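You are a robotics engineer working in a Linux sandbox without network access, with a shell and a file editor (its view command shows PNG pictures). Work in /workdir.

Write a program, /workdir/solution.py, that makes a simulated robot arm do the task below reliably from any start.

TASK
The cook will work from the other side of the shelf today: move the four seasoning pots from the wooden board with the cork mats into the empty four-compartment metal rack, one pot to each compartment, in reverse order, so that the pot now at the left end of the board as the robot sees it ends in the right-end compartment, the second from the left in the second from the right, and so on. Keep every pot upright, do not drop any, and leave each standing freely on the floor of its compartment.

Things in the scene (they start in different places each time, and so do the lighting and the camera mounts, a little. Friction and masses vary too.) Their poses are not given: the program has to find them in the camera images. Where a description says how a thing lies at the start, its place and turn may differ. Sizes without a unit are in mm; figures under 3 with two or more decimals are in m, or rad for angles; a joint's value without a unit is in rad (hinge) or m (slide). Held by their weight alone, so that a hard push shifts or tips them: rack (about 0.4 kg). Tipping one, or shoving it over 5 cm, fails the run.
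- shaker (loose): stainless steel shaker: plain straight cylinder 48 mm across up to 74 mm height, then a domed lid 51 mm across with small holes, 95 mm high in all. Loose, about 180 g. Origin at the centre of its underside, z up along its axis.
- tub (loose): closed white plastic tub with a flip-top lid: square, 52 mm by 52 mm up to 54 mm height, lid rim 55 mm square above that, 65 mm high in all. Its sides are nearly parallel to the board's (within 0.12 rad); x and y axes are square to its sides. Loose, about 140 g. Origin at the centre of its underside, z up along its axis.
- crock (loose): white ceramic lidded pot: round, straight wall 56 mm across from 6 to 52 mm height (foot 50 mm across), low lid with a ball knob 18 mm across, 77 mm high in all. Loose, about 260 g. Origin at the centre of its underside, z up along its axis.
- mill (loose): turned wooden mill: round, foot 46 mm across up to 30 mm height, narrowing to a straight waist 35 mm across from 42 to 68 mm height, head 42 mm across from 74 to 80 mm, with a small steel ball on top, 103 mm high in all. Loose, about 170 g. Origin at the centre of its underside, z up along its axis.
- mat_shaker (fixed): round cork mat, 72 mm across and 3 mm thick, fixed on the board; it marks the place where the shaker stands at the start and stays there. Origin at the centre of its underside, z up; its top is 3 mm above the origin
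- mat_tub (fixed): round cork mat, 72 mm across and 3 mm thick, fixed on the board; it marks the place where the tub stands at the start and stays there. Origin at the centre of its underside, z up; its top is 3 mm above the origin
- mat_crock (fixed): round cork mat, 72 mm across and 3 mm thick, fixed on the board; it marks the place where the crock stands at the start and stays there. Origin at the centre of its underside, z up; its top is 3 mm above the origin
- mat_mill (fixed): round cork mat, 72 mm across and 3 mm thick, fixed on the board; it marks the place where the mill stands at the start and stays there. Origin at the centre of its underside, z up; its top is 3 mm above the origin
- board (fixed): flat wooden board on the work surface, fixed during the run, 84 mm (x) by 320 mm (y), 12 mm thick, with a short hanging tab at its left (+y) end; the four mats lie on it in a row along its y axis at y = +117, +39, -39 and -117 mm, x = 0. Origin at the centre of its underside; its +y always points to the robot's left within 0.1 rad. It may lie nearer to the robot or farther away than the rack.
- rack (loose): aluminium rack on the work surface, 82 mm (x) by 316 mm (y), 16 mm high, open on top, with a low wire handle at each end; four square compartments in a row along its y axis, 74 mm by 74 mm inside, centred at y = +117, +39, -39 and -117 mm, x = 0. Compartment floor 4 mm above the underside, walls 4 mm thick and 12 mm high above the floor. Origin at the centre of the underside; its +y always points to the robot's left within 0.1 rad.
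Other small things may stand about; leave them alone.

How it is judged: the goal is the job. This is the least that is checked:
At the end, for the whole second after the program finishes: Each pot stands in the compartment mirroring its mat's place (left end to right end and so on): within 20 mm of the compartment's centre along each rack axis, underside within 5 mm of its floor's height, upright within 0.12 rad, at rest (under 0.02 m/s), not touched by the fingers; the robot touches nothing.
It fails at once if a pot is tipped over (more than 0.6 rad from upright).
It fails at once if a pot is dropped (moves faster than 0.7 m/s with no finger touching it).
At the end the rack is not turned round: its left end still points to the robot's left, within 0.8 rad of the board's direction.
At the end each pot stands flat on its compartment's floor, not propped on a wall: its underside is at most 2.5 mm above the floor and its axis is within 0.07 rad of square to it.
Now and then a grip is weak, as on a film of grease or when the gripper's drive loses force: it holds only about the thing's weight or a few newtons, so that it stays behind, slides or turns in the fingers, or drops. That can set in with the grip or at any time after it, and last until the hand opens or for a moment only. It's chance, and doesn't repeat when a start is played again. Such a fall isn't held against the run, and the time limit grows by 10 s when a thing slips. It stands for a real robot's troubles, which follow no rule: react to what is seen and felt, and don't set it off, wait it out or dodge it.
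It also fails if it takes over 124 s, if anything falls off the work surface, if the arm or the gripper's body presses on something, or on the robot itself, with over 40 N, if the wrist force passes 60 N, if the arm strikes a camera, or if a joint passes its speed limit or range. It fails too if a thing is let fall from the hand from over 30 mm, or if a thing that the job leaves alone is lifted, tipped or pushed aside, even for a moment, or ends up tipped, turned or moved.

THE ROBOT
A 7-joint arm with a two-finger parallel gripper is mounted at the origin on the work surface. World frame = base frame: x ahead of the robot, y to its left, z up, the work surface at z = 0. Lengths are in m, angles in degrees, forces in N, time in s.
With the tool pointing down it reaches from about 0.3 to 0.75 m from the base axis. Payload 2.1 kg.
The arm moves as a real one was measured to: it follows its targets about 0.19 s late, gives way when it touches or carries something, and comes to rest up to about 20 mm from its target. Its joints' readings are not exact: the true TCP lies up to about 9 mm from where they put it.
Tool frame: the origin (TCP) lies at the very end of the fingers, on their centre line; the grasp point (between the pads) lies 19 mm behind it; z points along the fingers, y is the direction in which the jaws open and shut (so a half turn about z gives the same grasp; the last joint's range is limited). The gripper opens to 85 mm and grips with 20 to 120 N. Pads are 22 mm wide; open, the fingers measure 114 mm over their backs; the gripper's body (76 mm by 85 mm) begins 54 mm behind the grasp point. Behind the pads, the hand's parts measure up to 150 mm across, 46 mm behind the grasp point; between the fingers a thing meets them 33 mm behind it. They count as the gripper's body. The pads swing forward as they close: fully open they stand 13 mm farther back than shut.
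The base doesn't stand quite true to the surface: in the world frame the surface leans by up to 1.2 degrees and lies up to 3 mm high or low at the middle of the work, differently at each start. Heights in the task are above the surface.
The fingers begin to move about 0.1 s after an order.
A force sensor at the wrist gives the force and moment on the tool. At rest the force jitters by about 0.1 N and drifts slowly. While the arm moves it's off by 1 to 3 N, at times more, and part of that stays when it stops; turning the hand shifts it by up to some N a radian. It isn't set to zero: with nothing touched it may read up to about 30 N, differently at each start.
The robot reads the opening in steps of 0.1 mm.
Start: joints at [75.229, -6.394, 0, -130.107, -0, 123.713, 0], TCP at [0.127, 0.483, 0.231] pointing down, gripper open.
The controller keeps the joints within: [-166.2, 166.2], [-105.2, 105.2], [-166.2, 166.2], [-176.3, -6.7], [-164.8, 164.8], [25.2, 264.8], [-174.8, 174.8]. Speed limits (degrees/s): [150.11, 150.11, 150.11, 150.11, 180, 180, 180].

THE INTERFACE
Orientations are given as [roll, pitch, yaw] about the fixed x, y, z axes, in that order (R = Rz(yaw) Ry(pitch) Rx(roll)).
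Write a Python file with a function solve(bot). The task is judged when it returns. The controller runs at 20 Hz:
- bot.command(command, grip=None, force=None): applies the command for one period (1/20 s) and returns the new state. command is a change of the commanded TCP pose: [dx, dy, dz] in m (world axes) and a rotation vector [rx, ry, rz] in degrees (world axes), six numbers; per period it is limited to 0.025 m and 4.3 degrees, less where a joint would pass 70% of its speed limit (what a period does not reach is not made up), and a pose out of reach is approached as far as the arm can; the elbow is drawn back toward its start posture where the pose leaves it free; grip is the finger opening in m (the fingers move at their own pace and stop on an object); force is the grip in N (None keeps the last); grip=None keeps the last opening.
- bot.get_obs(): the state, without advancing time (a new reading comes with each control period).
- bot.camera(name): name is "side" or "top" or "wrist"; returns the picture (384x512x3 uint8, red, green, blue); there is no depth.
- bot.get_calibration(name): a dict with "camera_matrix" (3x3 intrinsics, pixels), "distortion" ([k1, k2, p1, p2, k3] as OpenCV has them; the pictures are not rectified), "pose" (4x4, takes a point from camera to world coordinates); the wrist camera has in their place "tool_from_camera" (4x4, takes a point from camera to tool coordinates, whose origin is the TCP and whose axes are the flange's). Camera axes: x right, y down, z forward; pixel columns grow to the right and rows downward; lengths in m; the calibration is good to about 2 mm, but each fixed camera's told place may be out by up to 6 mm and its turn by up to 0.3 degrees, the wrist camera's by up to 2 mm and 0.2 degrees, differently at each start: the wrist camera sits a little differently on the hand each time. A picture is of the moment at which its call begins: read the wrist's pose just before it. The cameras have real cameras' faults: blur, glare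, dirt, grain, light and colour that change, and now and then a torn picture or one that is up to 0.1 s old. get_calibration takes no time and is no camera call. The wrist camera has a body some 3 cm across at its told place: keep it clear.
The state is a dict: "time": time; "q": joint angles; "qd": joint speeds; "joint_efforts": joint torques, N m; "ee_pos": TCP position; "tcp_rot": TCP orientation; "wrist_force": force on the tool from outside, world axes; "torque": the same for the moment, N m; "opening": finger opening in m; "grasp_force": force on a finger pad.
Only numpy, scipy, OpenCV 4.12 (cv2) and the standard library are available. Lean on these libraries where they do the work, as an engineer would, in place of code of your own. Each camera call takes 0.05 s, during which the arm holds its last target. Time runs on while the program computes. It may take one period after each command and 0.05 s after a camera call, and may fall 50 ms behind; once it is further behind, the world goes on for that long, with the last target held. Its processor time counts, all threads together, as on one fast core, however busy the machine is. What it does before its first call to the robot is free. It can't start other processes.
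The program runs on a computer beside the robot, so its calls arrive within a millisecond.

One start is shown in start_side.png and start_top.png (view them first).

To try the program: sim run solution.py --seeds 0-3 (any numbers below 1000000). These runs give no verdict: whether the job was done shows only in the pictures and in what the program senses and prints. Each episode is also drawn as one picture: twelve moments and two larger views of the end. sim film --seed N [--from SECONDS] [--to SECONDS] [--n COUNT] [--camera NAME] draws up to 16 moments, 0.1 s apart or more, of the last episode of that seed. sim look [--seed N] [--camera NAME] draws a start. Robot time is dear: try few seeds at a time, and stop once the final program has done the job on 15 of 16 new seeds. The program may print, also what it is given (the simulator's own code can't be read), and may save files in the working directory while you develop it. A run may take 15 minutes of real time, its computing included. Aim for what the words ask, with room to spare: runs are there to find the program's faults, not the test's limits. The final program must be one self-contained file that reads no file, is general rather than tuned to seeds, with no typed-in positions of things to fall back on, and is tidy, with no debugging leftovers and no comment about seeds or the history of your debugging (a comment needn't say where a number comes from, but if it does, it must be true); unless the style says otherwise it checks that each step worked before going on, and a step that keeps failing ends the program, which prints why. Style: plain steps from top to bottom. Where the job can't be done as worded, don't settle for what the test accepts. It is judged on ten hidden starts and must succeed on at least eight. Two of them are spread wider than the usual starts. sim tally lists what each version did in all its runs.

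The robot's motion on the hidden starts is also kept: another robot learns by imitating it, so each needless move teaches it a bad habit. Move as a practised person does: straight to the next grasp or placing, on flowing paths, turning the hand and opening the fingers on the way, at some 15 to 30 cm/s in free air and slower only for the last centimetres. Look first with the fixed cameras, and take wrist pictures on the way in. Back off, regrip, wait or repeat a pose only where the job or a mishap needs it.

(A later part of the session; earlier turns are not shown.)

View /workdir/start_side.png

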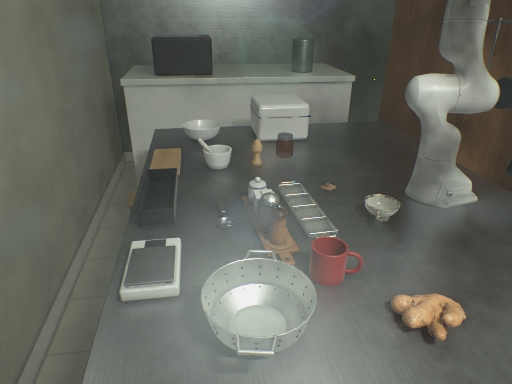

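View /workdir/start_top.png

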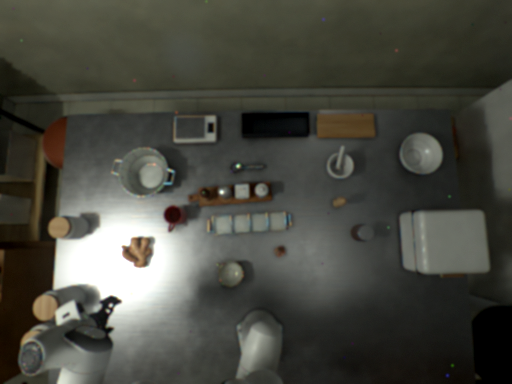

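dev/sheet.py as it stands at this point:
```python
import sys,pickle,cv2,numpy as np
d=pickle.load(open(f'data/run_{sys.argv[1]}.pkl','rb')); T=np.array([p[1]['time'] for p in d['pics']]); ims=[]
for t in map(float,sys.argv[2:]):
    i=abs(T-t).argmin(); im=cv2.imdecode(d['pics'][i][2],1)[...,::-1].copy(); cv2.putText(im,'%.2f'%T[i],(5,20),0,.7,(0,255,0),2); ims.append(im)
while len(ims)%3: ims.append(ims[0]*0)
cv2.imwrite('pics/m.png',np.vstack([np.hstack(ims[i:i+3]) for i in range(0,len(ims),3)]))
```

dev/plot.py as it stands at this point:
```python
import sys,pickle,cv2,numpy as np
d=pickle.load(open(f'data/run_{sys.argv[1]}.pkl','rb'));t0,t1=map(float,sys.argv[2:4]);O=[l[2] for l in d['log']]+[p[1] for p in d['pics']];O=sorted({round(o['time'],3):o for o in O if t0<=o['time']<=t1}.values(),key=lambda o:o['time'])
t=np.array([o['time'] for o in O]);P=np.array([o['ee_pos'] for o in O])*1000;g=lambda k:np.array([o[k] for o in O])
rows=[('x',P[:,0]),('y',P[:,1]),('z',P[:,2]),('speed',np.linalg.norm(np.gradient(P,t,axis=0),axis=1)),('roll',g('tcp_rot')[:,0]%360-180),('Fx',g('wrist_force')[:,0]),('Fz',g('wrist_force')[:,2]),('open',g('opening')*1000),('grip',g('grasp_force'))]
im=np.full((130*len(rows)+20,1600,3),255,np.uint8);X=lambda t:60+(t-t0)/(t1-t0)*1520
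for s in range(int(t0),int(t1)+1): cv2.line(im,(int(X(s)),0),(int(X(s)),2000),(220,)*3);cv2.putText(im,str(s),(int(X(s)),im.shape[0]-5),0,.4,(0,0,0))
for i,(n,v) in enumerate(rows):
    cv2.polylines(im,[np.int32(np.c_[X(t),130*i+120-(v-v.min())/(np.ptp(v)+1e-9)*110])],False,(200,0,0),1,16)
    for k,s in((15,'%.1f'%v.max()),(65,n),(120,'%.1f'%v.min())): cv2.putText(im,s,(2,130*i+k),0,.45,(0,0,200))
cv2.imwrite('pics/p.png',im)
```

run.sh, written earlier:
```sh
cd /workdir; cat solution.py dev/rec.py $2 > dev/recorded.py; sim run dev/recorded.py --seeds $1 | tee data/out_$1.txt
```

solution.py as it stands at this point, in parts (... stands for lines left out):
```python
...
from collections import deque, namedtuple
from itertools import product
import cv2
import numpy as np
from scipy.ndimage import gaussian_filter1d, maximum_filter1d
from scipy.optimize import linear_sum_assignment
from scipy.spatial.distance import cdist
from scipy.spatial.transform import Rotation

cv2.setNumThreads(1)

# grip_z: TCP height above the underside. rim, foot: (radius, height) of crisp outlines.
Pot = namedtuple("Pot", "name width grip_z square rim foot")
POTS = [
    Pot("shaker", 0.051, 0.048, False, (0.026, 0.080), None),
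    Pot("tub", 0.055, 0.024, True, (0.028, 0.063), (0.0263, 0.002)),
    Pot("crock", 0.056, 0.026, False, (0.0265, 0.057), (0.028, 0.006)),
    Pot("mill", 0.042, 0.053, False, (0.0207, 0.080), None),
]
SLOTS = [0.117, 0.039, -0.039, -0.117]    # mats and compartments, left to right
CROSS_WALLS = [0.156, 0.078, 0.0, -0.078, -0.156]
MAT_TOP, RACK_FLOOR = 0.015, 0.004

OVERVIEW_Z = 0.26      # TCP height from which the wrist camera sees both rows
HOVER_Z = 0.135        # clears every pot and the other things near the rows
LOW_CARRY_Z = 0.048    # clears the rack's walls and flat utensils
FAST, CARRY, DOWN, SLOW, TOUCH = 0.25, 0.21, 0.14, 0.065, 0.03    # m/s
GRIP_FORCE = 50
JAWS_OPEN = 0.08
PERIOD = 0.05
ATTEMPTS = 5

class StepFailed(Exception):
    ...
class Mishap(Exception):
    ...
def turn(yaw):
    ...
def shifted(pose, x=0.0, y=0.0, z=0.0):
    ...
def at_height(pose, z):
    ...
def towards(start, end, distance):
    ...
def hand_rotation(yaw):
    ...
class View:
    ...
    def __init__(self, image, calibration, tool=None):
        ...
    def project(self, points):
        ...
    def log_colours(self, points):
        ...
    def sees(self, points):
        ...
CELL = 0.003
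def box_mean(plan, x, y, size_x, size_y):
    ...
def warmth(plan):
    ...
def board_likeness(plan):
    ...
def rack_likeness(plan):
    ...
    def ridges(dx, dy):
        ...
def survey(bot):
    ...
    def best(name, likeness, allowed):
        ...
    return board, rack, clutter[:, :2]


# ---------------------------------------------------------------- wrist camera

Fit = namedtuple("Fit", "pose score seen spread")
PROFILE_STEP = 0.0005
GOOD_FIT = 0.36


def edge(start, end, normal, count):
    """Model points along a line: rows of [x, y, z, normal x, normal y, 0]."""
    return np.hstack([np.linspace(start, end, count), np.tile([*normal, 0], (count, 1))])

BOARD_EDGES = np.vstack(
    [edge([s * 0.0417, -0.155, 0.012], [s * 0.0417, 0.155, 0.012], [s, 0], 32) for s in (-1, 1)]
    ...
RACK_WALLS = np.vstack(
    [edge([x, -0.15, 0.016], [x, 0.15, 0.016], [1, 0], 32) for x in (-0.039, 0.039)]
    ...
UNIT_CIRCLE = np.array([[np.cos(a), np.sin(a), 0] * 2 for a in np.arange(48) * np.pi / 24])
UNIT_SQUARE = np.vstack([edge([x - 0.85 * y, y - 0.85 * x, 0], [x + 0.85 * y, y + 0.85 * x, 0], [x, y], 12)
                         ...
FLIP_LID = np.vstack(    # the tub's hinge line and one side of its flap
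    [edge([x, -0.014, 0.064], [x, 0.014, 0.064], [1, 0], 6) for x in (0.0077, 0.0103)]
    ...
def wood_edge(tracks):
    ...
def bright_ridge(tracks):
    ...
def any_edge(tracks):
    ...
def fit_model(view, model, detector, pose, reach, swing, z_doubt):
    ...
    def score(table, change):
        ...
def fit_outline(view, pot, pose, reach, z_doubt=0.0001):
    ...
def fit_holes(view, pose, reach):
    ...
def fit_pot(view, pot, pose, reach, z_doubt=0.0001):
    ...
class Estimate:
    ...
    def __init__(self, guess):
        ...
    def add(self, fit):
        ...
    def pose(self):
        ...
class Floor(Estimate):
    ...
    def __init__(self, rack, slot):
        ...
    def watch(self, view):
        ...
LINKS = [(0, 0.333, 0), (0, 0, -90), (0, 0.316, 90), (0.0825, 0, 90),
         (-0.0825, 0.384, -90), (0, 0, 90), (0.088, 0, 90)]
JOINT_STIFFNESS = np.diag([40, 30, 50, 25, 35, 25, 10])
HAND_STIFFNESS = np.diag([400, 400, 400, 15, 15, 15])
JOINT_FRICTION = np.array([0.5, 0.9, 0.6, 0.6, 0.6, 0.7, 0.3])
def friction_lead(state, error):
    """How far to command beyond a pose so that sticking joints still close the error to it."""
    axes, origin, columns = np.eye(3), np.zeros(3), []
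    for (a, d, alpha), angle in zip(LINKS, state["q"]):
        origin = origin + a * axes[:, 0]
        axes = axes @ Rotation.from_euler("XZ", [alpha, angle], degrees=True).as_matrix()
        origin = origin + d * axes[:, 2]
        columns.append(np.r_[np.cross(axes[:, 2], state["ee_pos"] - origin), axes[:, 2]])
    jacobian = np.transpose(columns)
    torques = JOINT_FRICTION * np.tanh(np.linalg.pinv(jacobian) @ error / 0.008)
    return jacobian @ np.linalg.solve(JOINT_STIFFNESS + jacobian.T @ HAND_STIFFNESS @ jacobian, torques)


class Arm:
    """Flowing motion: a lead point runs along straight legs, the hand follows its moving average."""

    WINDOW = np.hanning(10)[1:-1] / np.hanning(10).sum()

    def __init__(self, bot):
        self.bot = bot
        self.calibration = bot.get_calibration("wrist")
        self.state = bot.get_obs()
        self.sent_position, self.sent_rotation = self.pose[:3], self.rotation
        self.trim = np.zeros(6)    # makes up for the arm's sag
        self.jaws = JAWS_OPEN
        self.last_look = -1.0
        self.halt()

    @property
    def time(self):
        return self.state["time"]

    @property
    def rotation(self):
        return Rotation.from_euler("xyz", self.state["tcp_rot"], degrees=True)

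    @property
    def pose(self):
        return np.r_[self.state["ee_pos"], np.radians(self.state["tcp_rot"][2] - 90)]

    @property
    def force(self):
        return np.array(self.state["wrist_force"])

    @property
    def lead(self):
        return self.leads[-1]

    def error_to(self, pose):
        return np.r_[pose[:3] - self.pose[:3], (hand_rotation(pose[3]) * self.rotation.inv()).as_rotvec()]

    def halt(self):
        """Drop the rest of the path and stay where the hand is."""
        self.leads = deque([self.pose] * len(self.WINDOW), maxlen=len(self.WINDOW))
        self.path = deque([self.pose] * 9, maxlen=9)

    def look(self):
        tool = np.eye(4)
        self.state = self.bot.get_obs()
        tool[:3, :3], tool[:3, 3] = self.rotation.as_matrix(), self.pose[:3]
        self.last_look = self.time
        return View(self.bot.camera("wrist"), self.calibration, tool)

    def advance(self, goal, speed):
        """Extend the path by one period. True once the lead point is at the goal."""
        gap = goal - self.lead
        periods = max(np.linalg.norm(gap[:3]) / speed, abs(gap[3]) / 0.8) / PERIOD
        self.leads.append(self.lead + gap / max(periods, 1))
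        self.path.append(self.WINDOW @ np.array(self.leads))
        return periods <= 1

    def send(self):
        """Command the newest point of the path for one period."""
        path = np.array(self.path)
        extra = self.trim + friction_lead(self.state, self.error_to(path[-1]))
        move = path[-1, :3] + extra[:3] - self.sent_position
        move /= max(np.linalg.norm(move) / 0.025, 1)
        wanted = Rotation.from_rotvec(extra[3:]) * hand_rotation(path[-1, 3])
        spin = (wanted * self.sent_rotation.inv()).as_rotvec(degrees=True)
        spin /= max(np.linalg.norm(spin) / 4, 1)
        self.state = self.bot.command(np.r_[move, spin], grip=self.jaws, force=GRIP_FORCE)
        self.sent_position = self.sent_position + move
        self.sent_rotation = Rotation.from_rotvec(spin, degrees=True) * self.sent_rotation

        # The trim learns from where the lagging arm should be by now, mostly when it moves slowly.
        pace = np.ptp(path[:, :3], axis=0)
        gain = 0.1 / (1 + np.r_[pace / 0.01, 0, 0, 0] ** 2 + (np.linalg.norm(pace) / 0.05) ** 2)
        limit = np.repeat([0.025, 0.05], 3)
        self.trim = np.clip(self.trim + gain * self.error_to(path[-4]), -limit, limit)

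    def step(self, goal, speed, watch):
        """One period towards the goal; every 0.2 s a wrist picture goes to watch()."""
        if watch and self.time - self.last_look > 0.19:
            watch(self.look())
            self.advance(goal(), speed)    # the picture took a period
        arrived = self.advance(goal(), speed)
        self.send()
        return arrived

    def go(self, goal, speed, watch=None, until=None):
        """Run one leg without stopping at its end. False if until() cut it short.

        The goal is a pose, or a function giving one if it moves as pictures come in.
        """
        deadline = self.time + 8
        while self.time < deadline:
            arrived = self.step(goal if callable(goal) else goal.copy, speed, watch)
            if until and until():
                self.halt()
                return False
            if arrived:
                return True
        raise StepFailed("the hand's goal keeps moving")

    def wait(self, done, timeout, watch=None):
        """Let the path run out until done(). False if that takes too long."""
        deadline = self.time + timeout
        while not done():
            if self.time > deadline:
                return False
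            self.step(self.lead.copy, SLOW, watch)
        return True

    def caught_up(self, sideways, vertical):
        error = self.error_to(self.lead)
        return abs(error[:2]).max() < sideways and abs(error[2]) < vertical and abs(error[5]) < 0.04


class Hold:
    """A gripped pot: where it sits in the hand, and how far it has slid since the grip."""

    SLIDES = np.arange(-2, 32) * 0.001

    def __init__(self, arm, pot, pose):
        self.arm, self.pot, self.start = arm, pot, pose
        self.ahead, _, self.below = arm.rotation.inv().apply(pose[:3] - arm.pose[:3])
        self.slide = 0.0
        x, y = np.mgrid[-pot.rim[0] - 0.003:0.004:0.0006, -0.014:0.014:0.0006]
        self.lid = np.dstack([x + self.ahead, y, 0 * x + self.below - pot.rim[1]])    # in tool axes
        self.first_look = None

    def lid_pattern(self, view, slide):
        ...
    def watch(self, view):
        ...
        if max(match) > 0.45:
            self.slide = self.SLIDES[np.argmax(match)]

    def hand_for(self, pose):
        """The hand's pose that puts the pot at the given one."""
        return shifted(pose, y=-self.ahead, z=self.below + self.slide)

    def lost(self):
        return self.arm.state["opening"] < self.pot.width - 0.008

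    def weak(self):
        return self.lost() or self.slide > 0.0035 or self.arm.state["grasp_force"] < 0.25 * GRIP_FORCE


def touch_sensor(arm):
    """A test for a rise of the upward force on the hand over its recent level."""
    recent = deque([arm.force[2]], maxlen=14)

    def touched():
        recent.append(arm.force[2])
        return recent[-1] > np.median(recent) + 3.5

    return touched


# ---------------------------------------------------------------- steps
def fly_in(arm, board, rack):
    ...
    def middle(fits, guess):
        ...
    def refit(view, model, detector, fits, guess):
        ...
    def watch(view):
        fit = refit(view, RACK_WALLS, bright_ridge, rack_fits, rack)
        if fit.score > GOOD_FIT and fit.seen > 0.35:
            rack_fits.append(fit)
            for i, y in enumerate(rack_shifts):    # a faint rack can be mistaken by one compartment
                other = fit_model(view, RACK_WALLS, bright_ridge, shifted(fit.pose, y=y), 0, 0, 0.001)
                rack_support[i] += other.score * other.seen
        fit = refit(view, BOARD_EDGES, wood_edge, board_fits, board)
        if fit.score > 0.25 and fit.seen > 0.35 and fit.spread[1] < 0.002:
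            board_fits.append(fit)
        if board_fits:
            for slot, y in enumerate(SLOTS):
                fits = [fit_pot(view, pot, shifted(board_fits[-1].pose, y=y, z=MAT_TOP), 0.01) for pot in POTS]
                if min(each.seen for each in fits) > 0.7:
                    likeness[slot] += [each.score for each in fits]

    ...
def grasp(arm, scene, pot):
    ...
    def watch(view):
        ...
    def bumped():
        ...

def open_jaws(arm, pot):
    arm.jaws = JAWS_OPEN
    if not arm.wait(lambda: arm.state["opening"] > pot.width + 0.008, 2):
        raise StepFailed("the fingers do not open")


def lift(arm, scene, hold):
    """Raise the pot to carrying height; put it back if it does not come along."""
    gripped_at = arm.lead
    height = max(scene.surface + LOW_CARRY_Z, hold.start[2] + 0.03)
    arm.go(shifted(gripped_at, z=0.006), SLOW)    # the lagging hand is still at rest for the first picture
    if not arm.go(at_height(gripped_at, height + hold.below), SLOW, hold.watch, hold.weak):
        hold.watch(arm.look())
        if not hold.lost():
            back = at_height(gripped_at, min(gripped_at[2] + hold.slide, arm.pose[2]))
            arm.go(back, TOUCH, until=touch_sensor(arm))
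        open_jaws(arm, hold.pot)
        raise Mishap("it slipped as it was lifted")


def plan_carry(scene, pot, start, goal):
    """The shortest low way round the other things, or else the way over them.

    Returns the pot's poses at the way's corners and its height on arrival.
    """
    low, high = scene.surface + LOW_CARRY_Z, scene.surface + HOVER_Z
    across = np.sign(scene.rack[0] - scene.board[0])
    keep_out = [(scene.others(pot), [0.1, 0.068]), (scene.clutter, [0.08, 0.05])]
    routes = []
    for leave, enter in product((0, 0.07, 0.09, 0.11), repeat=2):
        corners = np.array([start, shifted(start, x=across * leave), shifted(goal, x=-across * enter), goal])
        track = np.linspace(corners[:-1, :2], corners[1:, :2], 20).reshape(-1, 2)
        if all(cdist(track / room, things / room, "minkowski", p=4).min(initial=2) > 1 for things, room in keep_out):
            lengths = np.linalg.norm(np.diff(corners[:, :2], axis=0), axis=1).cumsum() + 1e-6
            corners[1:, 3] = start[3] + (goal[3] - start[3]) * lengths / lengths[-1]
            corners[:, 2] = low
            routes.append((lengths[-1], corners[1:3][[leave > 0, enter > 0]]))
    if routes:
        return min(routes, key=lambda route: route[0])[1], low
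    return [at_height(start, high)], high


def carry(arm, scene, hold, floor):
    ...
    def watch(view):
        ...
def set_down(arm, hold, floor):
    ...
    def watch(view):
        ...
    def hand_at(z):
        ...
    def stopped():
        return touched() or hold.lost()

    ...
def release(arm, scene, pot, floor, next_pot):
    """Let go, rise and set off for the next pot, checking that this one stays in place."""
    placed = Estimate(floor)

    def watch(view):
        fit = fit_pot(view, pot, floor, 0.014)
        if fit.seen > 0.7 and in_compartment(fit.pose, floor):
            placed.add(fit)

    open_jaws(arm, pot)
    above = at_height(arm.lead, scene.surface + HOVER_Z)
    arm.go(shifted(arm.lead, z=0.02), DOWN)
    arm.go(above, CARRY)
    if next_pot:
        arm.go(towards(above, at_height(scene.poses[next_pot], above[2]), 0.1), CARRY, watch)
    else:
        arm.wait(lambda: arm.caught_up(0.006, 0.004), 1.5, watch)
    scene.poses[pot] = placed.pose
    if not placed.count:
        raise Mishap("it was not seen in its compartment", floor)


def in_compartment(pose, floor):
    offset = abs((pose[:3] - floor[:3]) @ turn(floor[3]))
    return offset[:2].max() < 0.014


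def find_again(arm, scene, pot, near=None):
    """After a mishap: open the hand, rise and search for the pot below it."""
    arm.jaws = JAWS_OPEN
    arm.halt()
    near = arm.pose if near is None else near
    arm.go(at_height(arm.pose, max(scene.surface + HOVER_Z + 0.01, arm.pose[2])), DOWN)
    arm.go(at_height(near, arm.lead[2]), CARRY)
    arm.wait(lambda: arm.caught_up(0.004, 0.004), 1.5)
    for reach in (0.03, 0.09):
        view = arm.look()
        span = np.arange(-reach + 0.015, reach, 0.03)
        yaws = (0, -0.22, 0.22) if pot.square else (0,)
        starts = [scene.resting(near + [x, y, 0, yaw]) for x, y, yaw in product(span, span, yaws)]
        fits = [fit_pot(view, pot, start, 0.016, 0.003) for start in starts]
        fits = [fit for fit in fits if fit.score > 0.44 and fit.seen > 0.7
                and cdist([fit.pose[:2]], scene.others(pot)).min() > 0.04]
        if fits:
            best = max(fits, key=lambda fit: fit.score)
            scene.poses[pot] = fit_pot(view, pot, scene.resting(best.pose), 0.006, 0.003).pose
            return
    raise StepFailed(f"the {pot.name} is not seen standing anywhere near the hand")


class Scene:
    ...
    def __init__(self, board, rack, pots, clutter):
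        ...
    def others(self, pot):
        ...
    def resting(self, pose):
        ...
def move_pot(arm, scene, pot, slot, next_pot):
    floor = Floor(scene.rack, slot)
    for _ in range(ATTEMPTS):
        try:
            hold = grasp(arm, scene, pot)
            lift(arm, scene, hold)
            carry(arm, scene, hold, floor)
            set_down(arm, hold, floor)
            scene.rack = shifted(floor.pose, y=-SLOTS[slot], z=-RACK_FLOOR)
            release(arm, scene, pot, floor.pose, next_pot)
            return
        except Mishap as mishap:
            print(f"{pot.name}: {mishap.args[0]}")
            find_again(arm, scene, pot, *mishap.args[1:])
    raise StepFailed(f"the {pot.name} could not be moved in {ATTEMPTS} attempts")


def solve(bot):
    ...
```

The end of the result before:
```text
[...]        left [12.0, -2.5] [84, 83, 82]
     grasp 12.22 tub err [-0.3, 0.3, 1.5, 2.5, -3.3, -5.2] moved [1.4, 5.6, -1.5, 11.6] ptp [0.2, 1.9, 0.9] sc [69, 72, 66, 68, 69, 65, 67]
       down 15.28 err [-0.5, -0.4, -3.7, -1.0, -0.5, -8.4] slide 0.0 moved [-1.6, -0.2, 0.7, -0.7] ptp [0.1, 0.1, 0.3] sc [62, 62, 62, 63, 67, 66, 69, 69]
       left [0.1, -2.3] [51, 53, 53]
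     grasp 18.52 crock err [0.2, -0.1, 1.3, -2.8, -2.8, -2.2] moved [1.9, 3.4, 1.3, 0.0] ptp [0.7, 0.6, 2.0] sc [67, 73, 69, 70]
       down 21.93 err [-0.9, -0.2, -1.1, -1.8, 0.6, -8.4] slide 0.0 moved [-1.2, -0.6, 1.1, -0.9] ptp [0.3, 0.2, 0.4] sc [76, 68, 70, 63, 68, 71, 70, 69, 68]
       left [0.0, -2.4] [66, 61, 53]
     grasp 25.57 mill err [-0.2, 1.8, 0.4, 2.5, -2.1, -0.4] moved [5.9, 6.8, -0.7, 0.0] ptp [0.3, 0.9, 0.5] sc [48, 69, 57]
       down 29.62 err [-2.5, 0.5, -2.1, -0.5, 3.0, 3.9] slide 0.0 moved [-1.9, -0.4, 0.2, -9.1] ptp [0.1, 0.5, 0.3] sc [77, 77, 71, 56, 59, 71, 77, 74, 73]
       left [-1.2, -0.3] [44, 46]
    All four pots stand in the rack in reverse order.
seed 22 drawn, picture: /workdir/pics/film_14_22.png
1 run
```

```bash
cd /workdir; python3 dev/sheet.py 53881 4.7 5.5 6.3 7.2 8.0 8.5 8.9 9.8 10.1; python3 dev/plot.py 53881 4 11
```

View /workdir/pics/m.png

View /workdir/pics/p.png

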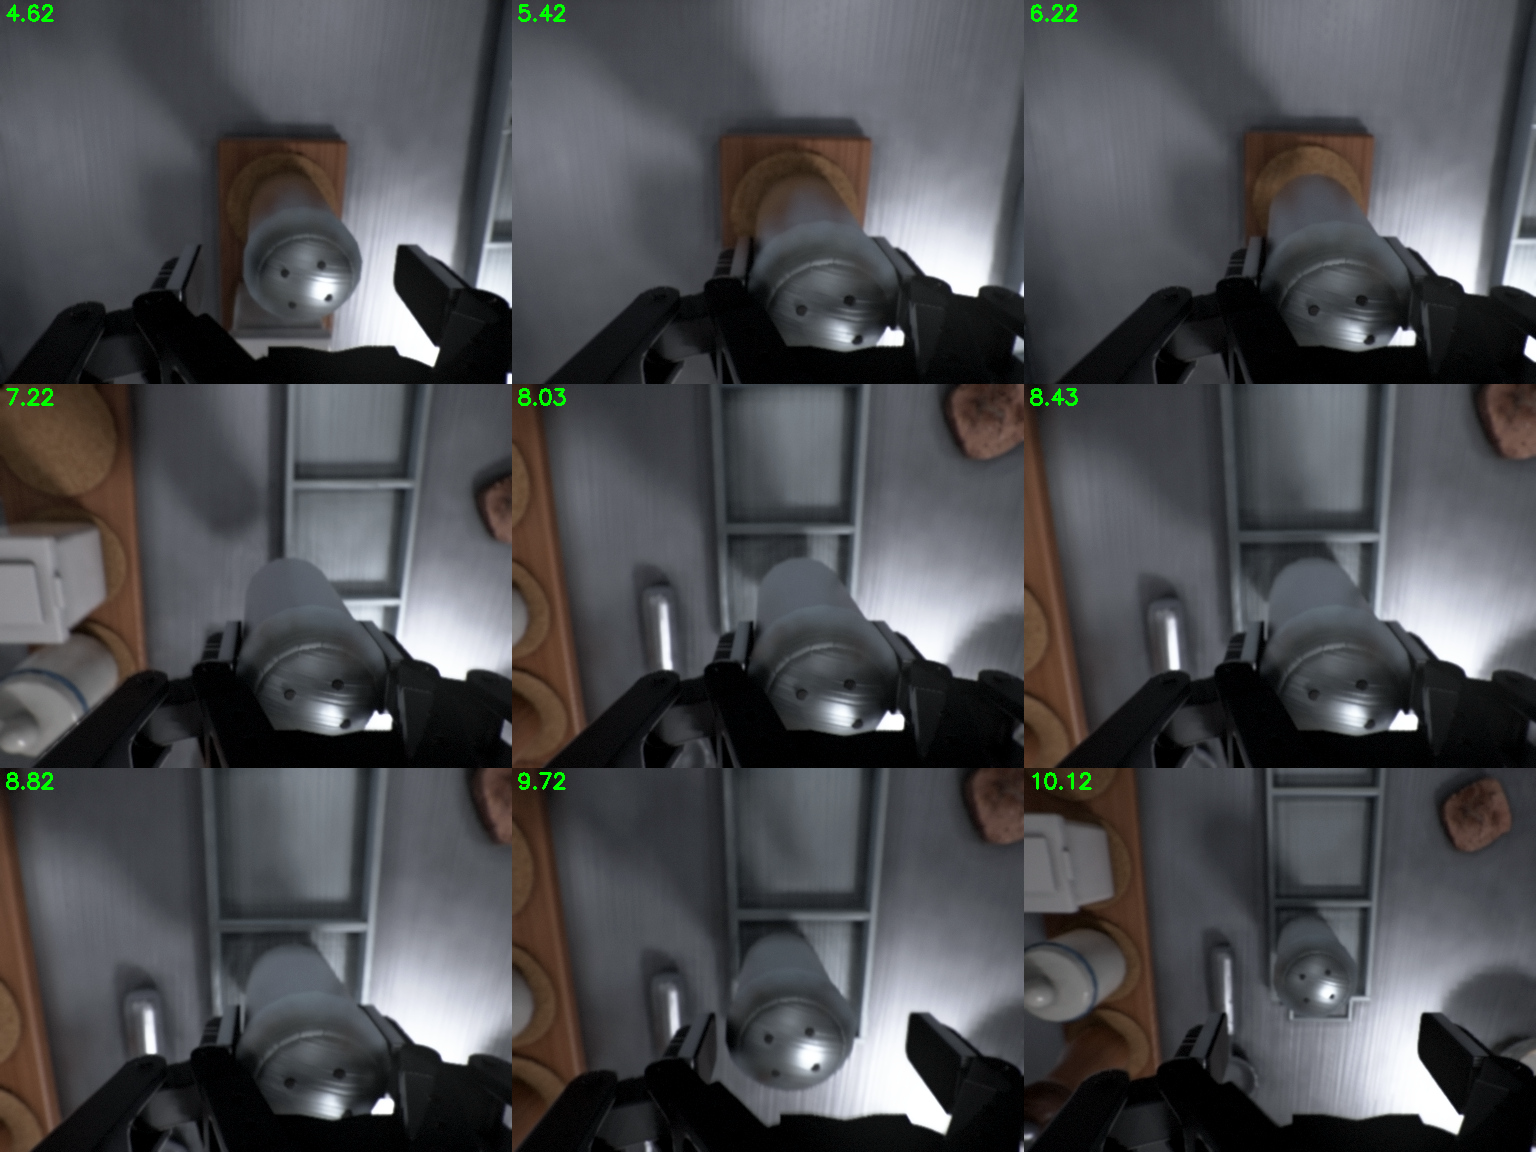

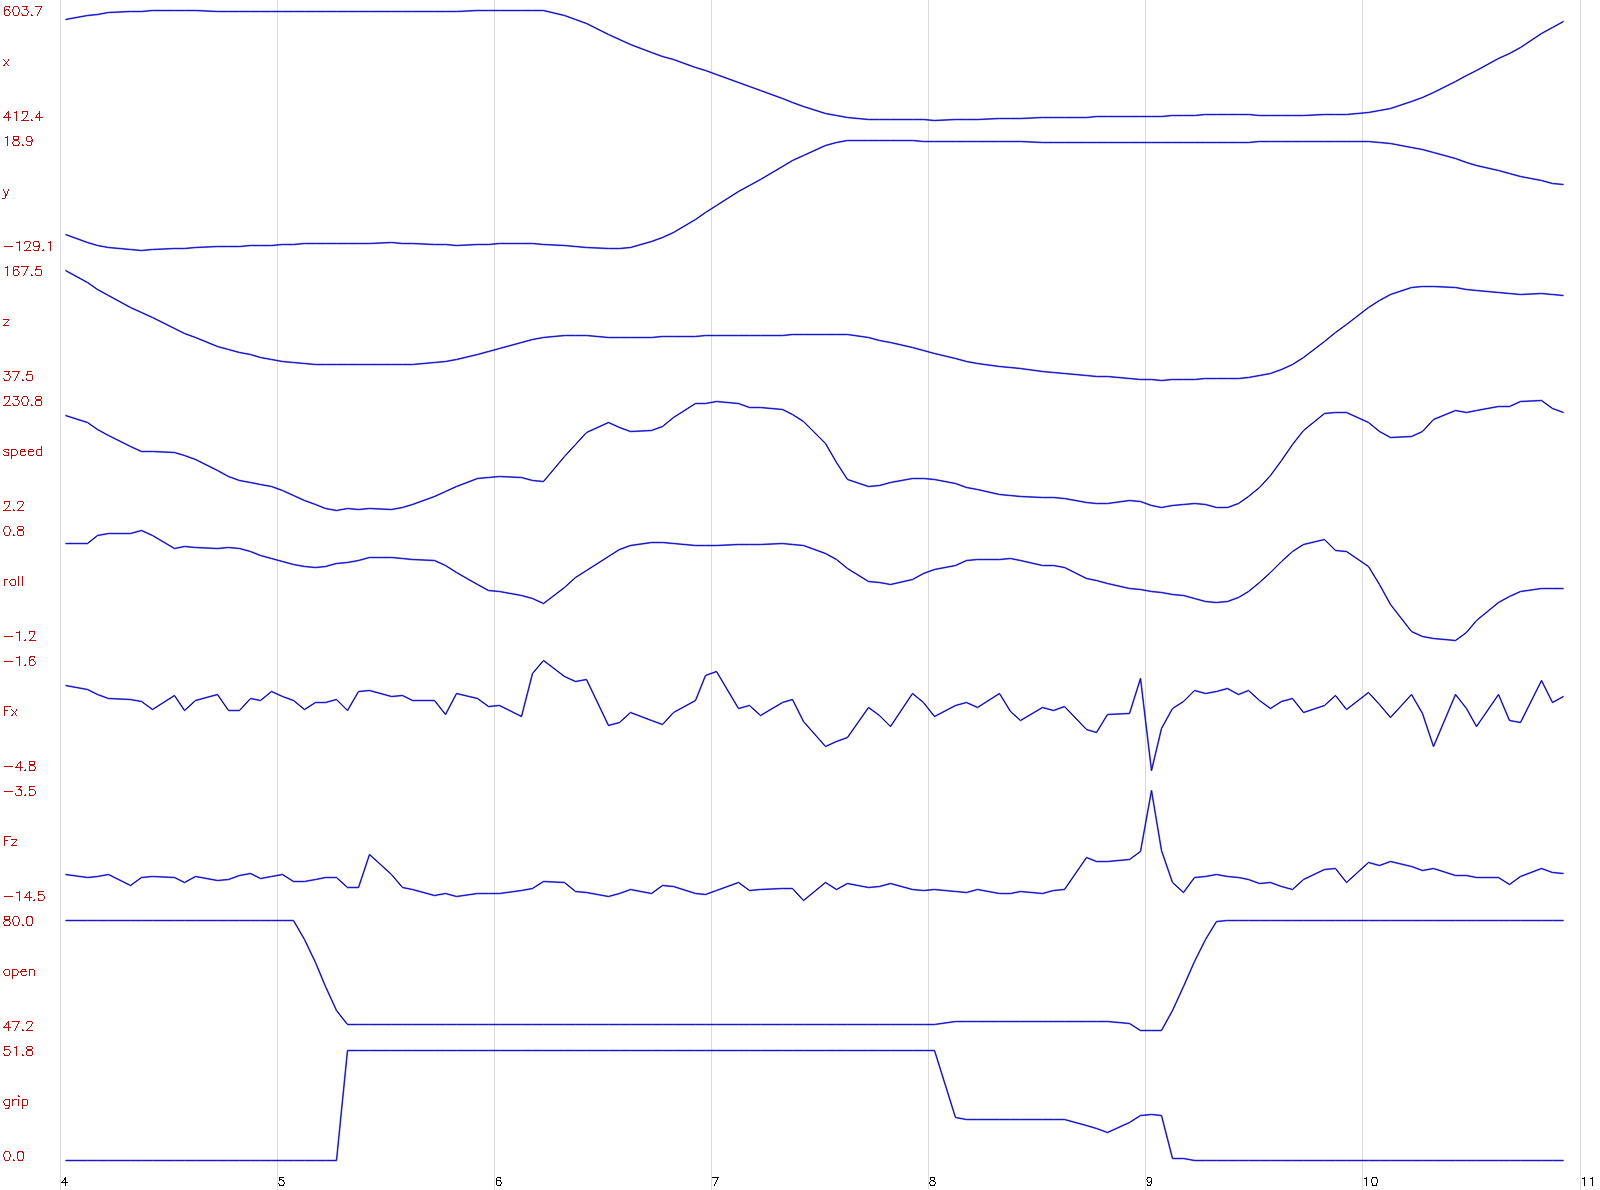

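```bash
cd /workdir; python3 - <<'E'
s=open('solution.py').read()
def rep(a,b):
    global s
    assert a in s,a
    s=s.replace(a,b)
rep('"shaker", 0.051, 0.048','"shaker", 0.051, 0.052')
rep("LOW_CARRY_Z = 0.048","LOW_CARRY_Z = 0.045")
rep("np.arange(-2, 32)","np.arange(-12, 32)")
rep('''    def touched():
        recent.append(arm.force[2])
        return recent[-1] > np.median(recent) + 3.5''','''    def touched(rise=3.5):
        recent.append(arm.force[2])
        return recent[-1] > np.median(recent) + rise''')
rep('''        return touched() or hold.lost()
''','''        near_floor = arm.pose[2] < hand_at(0.003)[2]    # a weak grip passes on little force
        return touched(1.7 if near_floor else 3.5) or hold.lost()
''')
rep("rack_support[i] += other.score * other.seen","rack_support[i] += (other.score - fit.score / 2) * other.seen")
open('solution.py','w').write(s)
E
cat > dev/inj.py <<'E'

_I=dict(n=0,t=None,was=False)
_PLAN={1:0.25,3:1.35,5:1.6,7:1.9}
def _inject(r,grip,force):
    o=r.b.get_obs()
    if grip==0 and _I['t'] is None and o['grasp_force']>38: _I['n']+=1;_I['t']=o['time'];_I['w']=o['opening'];_I['was']=False
    if grip: _I['t']=None
    d=_PLAN.get(_I['n'])
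    if _I['t'] is not None and d and d<o['time']-_I['t']<d+(2 if d<.5 else .25):
        if not _I['was']: print('  INJECT %.2f'%o['time']);_I['was']=True
        return _I['w']+.003,force
    return grip,force
E
sh dev/run.sh 10 dev/inj.py | cut -c1-210
```

```text
seed 10: ran (11.09 s, 0.54 s of it while the program computed)
  peaks (forces smoothed over 0.04 s; joint_speed as a share of its limit): {'wrist_N': 8.3, 'joint_speed': 0.25}
  printed:
    REC 63440
     id [[0.45, 0.33, 0.37, 1.0], [0.29, 1.0, 0.27, 0.31], [1.0, 0.31, 0.43, 0.46], [0.7, 0.39, 1.0, 0.44]] [4.5 4.6 3.1 2.1] fits 9 9 [1.8 1.4 1.3]
     fly [426.9, -94.3, -1.0, -65.6] [638.7, -43.1, -2.7, 73.7] [2.7, -17.5, -1.0, -5.6] [2.7, -2.1, -2.7, 73.7] ['mill', 'tub', 'shaker', 'crock']
     grasp 5.71 crock err [1.4, 0.3, 2.8, -1.3, -6.1, 0.1] moved [-4.8, 5.5, -0.4, 0.0] ptp [0.6, 0.6, 1.0] sc [73, 73, 72, 74, 71]
      INJECT 6.06
      MISHAP in carry 8.16 [604.4, 19.0, 86.2, 53.9]
    crock: it fell from the fingers
    Stopped: the crock is not seen standing anywhere near the hand.
seed 10 drawn, picture: /workdir/pics/film_15_10.png
1 run
```

```bash
cd /workdir; python3 dev/sheet.py 63440 5.8 6.2 6.4 6.6 6.8 7.0 7.4 8.0 10.9; python3 dev/plot.py 63440 5 10; sim film --seed 10 --from 6.2 --to 9.2 --n 12
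```

View /workdir/pics/m.png

View /workdir/pics/p.png

```text
picture: /workdir/pics/part_0_10.png
```

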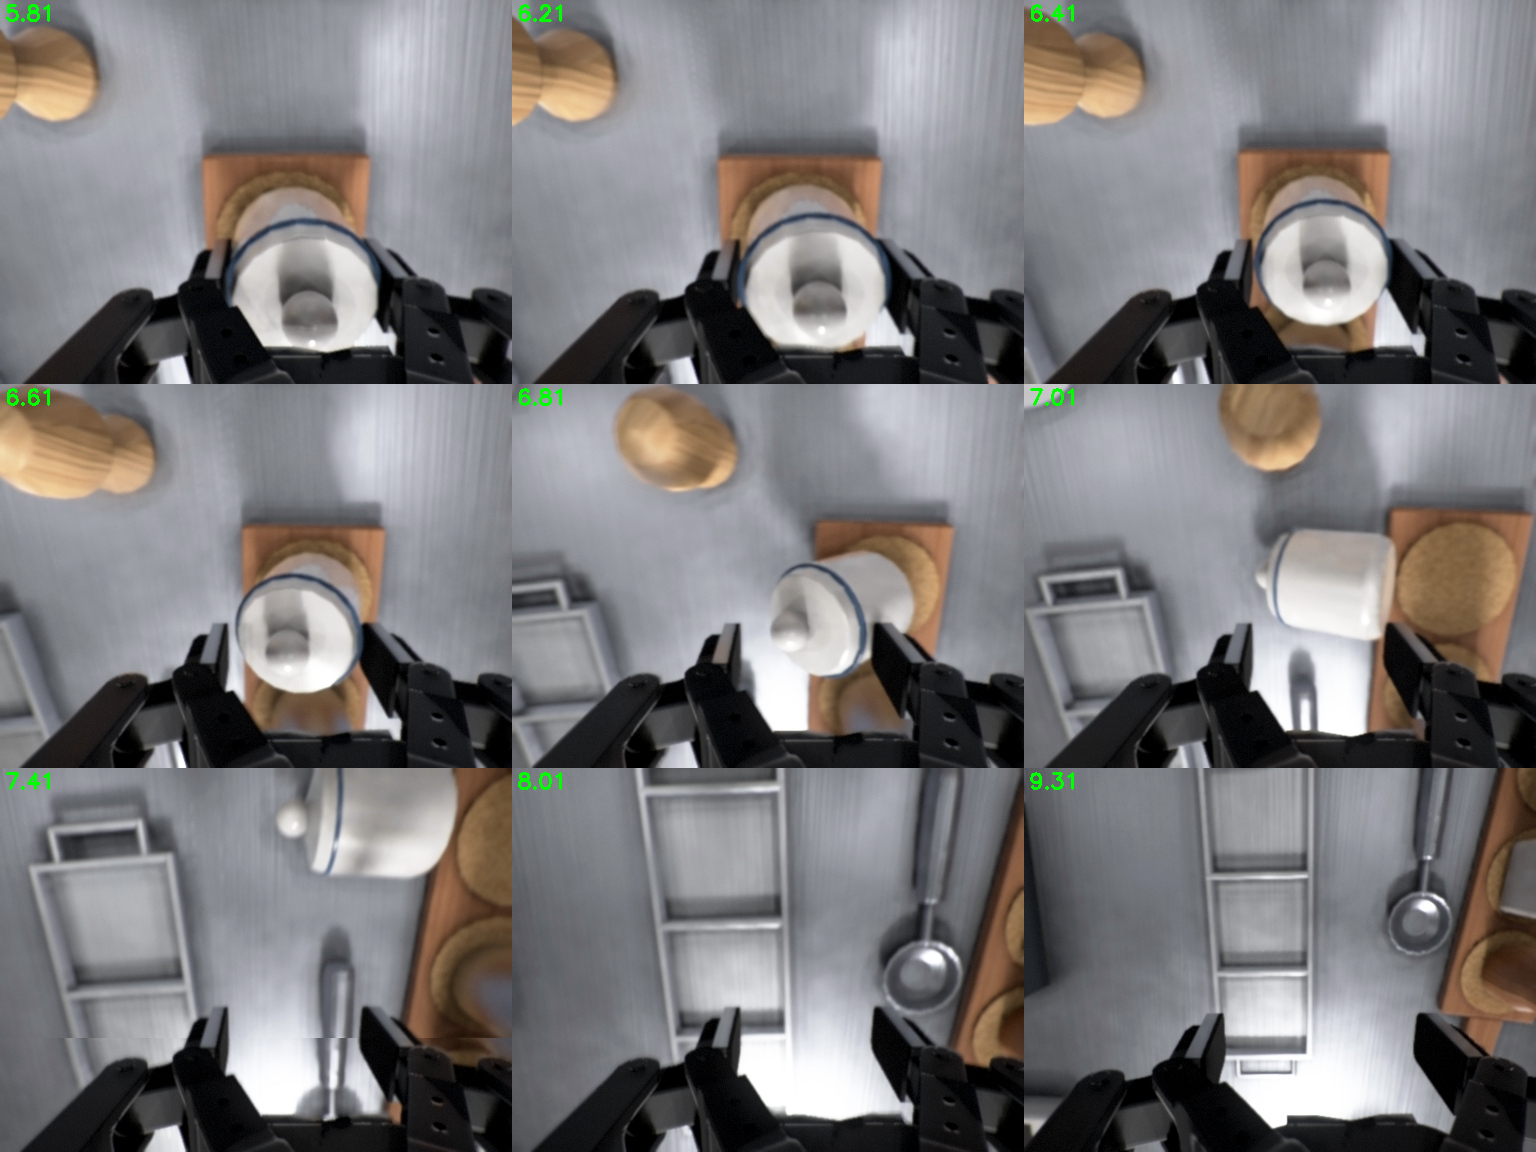

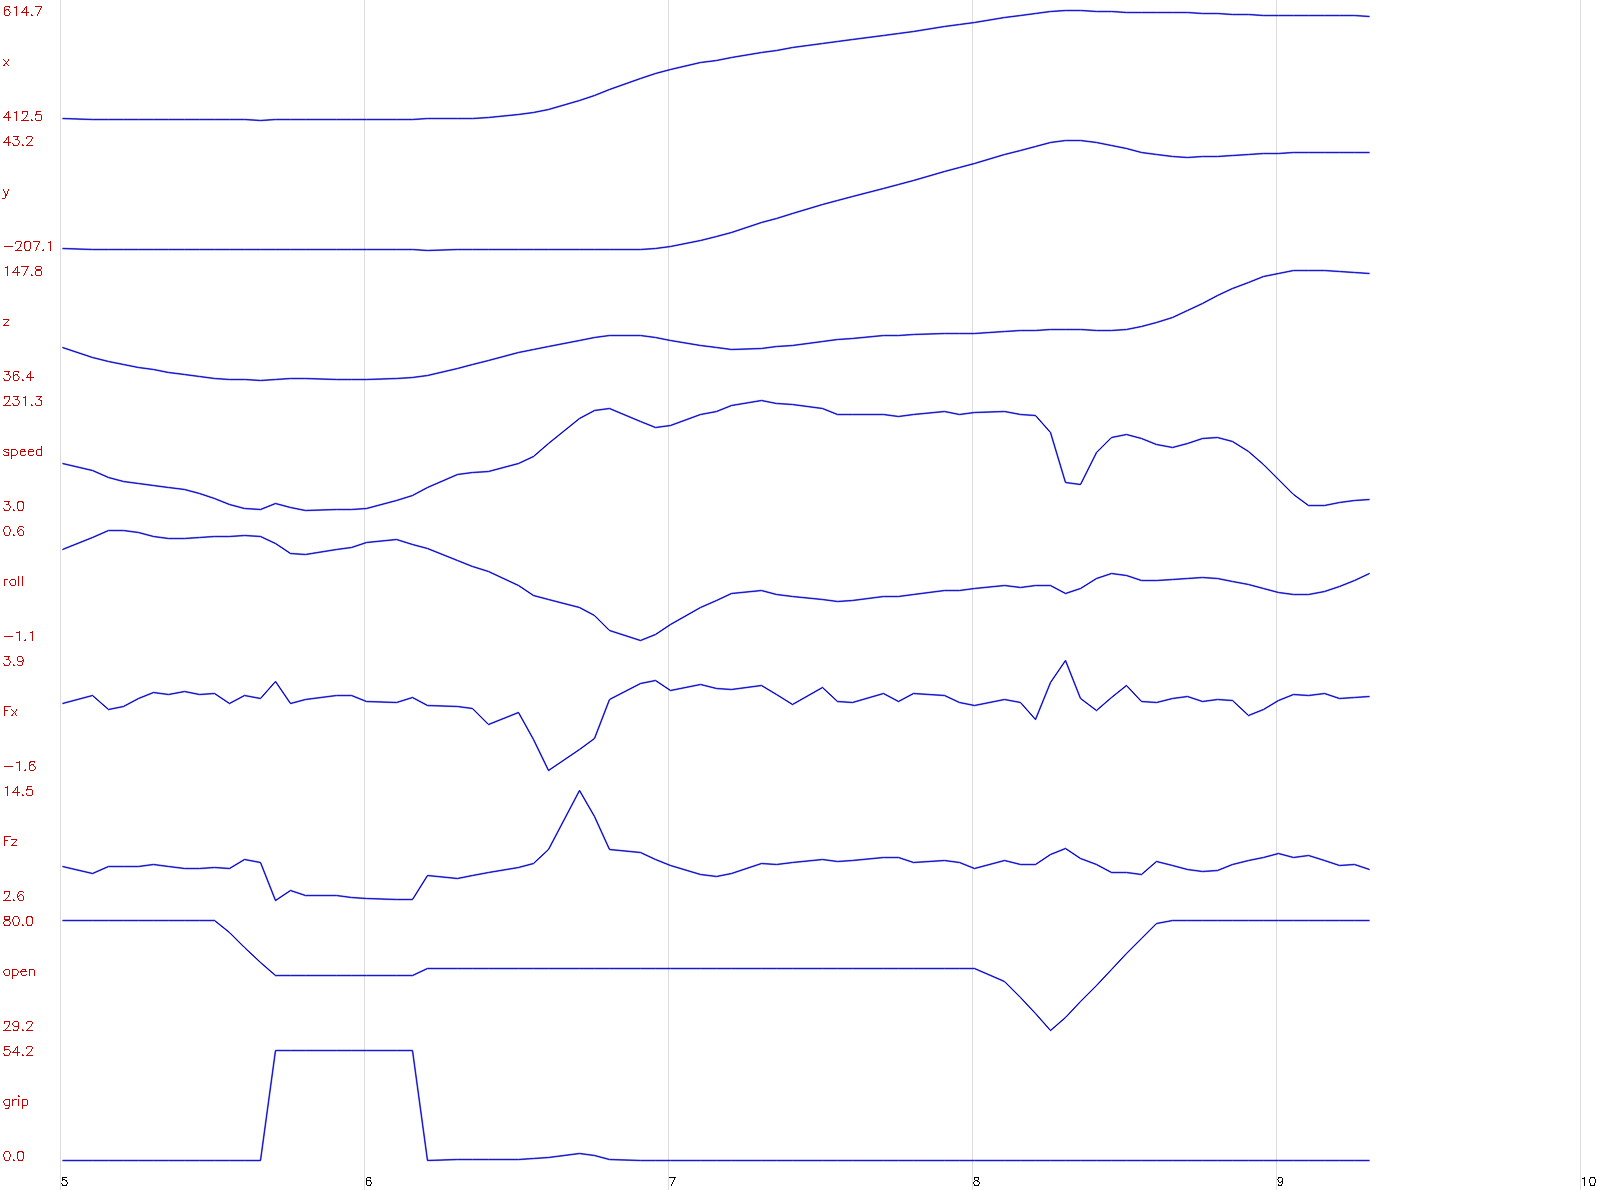

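```bash
cd /workdir; python3 - <<'E'
s=open('solution.py').read()
def rep(a,b):
    global s
    assert a in s,a
    s=s.replace(a,b)
rep("GOOD_FIT = 0.36","GOOD_FIT = 0.34")
rep('''        self.last_look = -1.0
        self.halt()
''','''        self.last_look = -1.0
        self.leads = deque([self.pose] * len(self.WINDOW), maxlen=len(self.WINDOW))
        self.path = deque([self.pose] * 9, maxlen=9)
''')
rep('''stay where the hand is."""
        self.leads = deque([self.pose] * len(self.WINDOW), maxlen=len(self.WINDOW))
        self.path = deque([self.pose] * 9, maxlen=9)
''','''stop at the hand's present height."""
        rest = at_height(self.path[-2], self.pose[2])
        for points in (self.leads, self.path):
            points.extend([rest] * points.maxlen)
''')
rep('''        self.slide = 0.0
''','''        self.slide = 0.0
        self.last_felt = arm.time
''')
a=s.index('    def lost(self)');b=s.index('def touch_sensor')
s=s[:a]+'''    def lost(self):
        """The fingers have closed past the pot, feel nothing, or it is seen to leave the pads."""
        if self.arm.state["grasp_force"] > 0.3:
            self.last_felt = self.arm.time
        return (self.arm.state["opening"] < self.pot.width - 0.008 or self.arm.time - self.last_felt > 0.12
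                or self.slide > self.pot.rim[1] - self.below)

    def slipping(self):
        return self.lost() or self.slide > 0.0035 or self.arm.state["grasp_force"] < 0.55 * GRIP_FORCE


'''+s[b:]
a=s.index('def lift(');b=s.index('def plan_carry')
s=s[:a]+'''def lift(arm, scene, hold):
    """Raise the pot and see that it comes along; put it back if it does not."""
    gripped_at = arm.pose
    height = max(scene.surface + LOW_CARRY_Z, hold.start[2] + 0.03)
    arm.go(shifted(arm.lead, z=0.006), SLOW)
    hold.watch(arm.look())    # the lagging hand is still at rest
    if arm.go(at_height(arm.lead, height + hold.below), SLOW, until=hold.slipping):
        arm.wait(lambda: arm.pose[2] > gripped_at[2] + 0.008 or hold.slipping(), 1.5)
    hold.watch(arm.look())
    if hold.slipping():
        arm.halt()
        touched = touch_sensor(arm)
        arm.go(lambda: shifted(gripped_at, z=hold.slide), SLOW, hold.watch, hold.lost)
        arm.wait(lambda: arm.pose[2] < gripped_at[2] + hold.slide + 0.002 or touched() or hold.lost(), 1, hold.watch)
        open_jaws(arm, hold.pot)
        raise Mishap("it slipped as it was lifted")


'''+s[b:]
rep('''        if all(cdist(track / room, things / room, "minkowski", p=4).min(initial=2) > 1 for things, room in keep_out):
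''','''        gaps = np.hstack([cdist(track / room, things / room, "minkowski", p=4) for things, room in keep_out])
        needed = np.clip(gaps[[0, -1]].min(0) - 0.07, 0.85, 1)    # a thing may stand close to either end
        if (gaps > needed).all():
''')
rep('''    scene.poses[pot] = placed.pose
    if not placed.count:
        raise Mishap("it was not seen in its compartment", floor)
''','''    if not placed.count:
        arm.go(above, CARRY)
        if not arm.wait(lambda: placed.count, 1.5, watch):
            raise Mishap("it is not seen in its compartment")
    scene.poses[pot] = placed.pose
''')
rep('''        if fit.seen > 0.7 and in_compartment(fit.pose, floor):''','''        if fit.seen > 0.7 and abs(fit.pose - floor)[:2].max() < 0.015:''')
s=s[:s.index('def in_compartment')]+s[s.index('def find_again'):]
rep("pot, near=None):","pot):")
rep('''    near = arm.pose if near is None else near
    arm.go(at_height(arm.pose, max(scene.surface + HOVER_Z + 0.01, arm.pose[2])), DOWN)
    arm.go(at_height(near, arm.lead[2]), CARRY)
''','''    near = at_height(arm.lead, max(scene.surface + HOVER_Z + 0.01, arm.lead[2]))
    arm.go(near, CARRY)
''')
rep('''{mishap.args[0]}")
            find_again(arm, scene, pot, *mishap.args[1:])''','''{mishap}")
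            find_again(arm, scene, pot)''')
open('solution.py','w').write(s)
E
sed -i 's/^_PLAN=.*/_PLAN={1:0.25,3:1.45,5:1.6,7:1.9}/' dev/inj.py; sh dev/run.sh 10 dev/inj.py | cut -c1-210
```

```text
seed 10: ran (21.99 s, 0.79 s of it while the program computed)
  peaks (forces smoothed over 0.04 s; joint_speed as a share of its limit): {'wrist_N': 8.12, 'joint_speed': 0.26}
  printed:
    REC 63440
     id [[0.45, 0.33, 0.37, 1.0], [0.29, 1.0, 0.26, 0.27], [1.0, 0.27, 0.43, 0.38], [0.69, 0.41, 1.0, 0.42]] [4.4 4.7 3.6 2.1] fits 9 9 [1.8 1.5 1.3]
     fly [426.9, -93.1, -1.4, -62.6] [638.8, -42.8, -0.3, 76.6] [2.7, -16.3, -1.4, -2.6] [2.8, -1.8, -0.3, 76.6] ['mill', 'tub', 'shaker', 'crock']
     grasp 5.74 crock err [1.4, 0.3, 2.8, -1.2, -6.3, 0.1] moved [-5.2, 4.5, -0.4, 0.0] ptp [0.3, 0.9, 0.7] sc [74, 73, 73, 74, 71]
      INJECT 6.04
      MISHAP in lift 6.69 [414.0, -205.5, 37.3, -65.8]
    crock: it slipped as it was lifted
       found 7.64 [416.7, -206.6, 13.0, -62.6]
     grasp 9.64 crock err [-0.5, 0.2, 1.4, -0.9, 0.1, 3.4] moved [0.0, 1.5, 0.8, 0.0] ptp [0.1, 1.2, 0.8] sc [76, 75, 75, 72, 66]
       down 13.59 err [-0.8, -1.4, -0.2, 1.1, 1.1, 1.1] slide 0.0 moved [3.6, 2.8, -1.1, -3.6] ptp [0.2, 0.5, 0.6] sc [57, 52, 57, 67, 64, 62, 61, 62]
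       left [2.2, -4.1] [52, 44, 59]
     grasp 17.19 shaker err [0.1, -0.3, -0.3, 1.5, -3.8, -5.7] moved [-2.0, 11.0, 0.0, 0.0] ptp [0.0, 1.5, 0.0] sc [74, 78, 79, 81, 80]
      INJECT 18.69
      MISHAP in carry 18.94 [544.6, -78.8, 98.1, 5.1]
    shaker: it fell from the fingers
    Stopped: the shaker is not seen standing anywhere near the hand.
seed 10 drawn, picture: /workdir/pics/film_16_10.png
1 run
```

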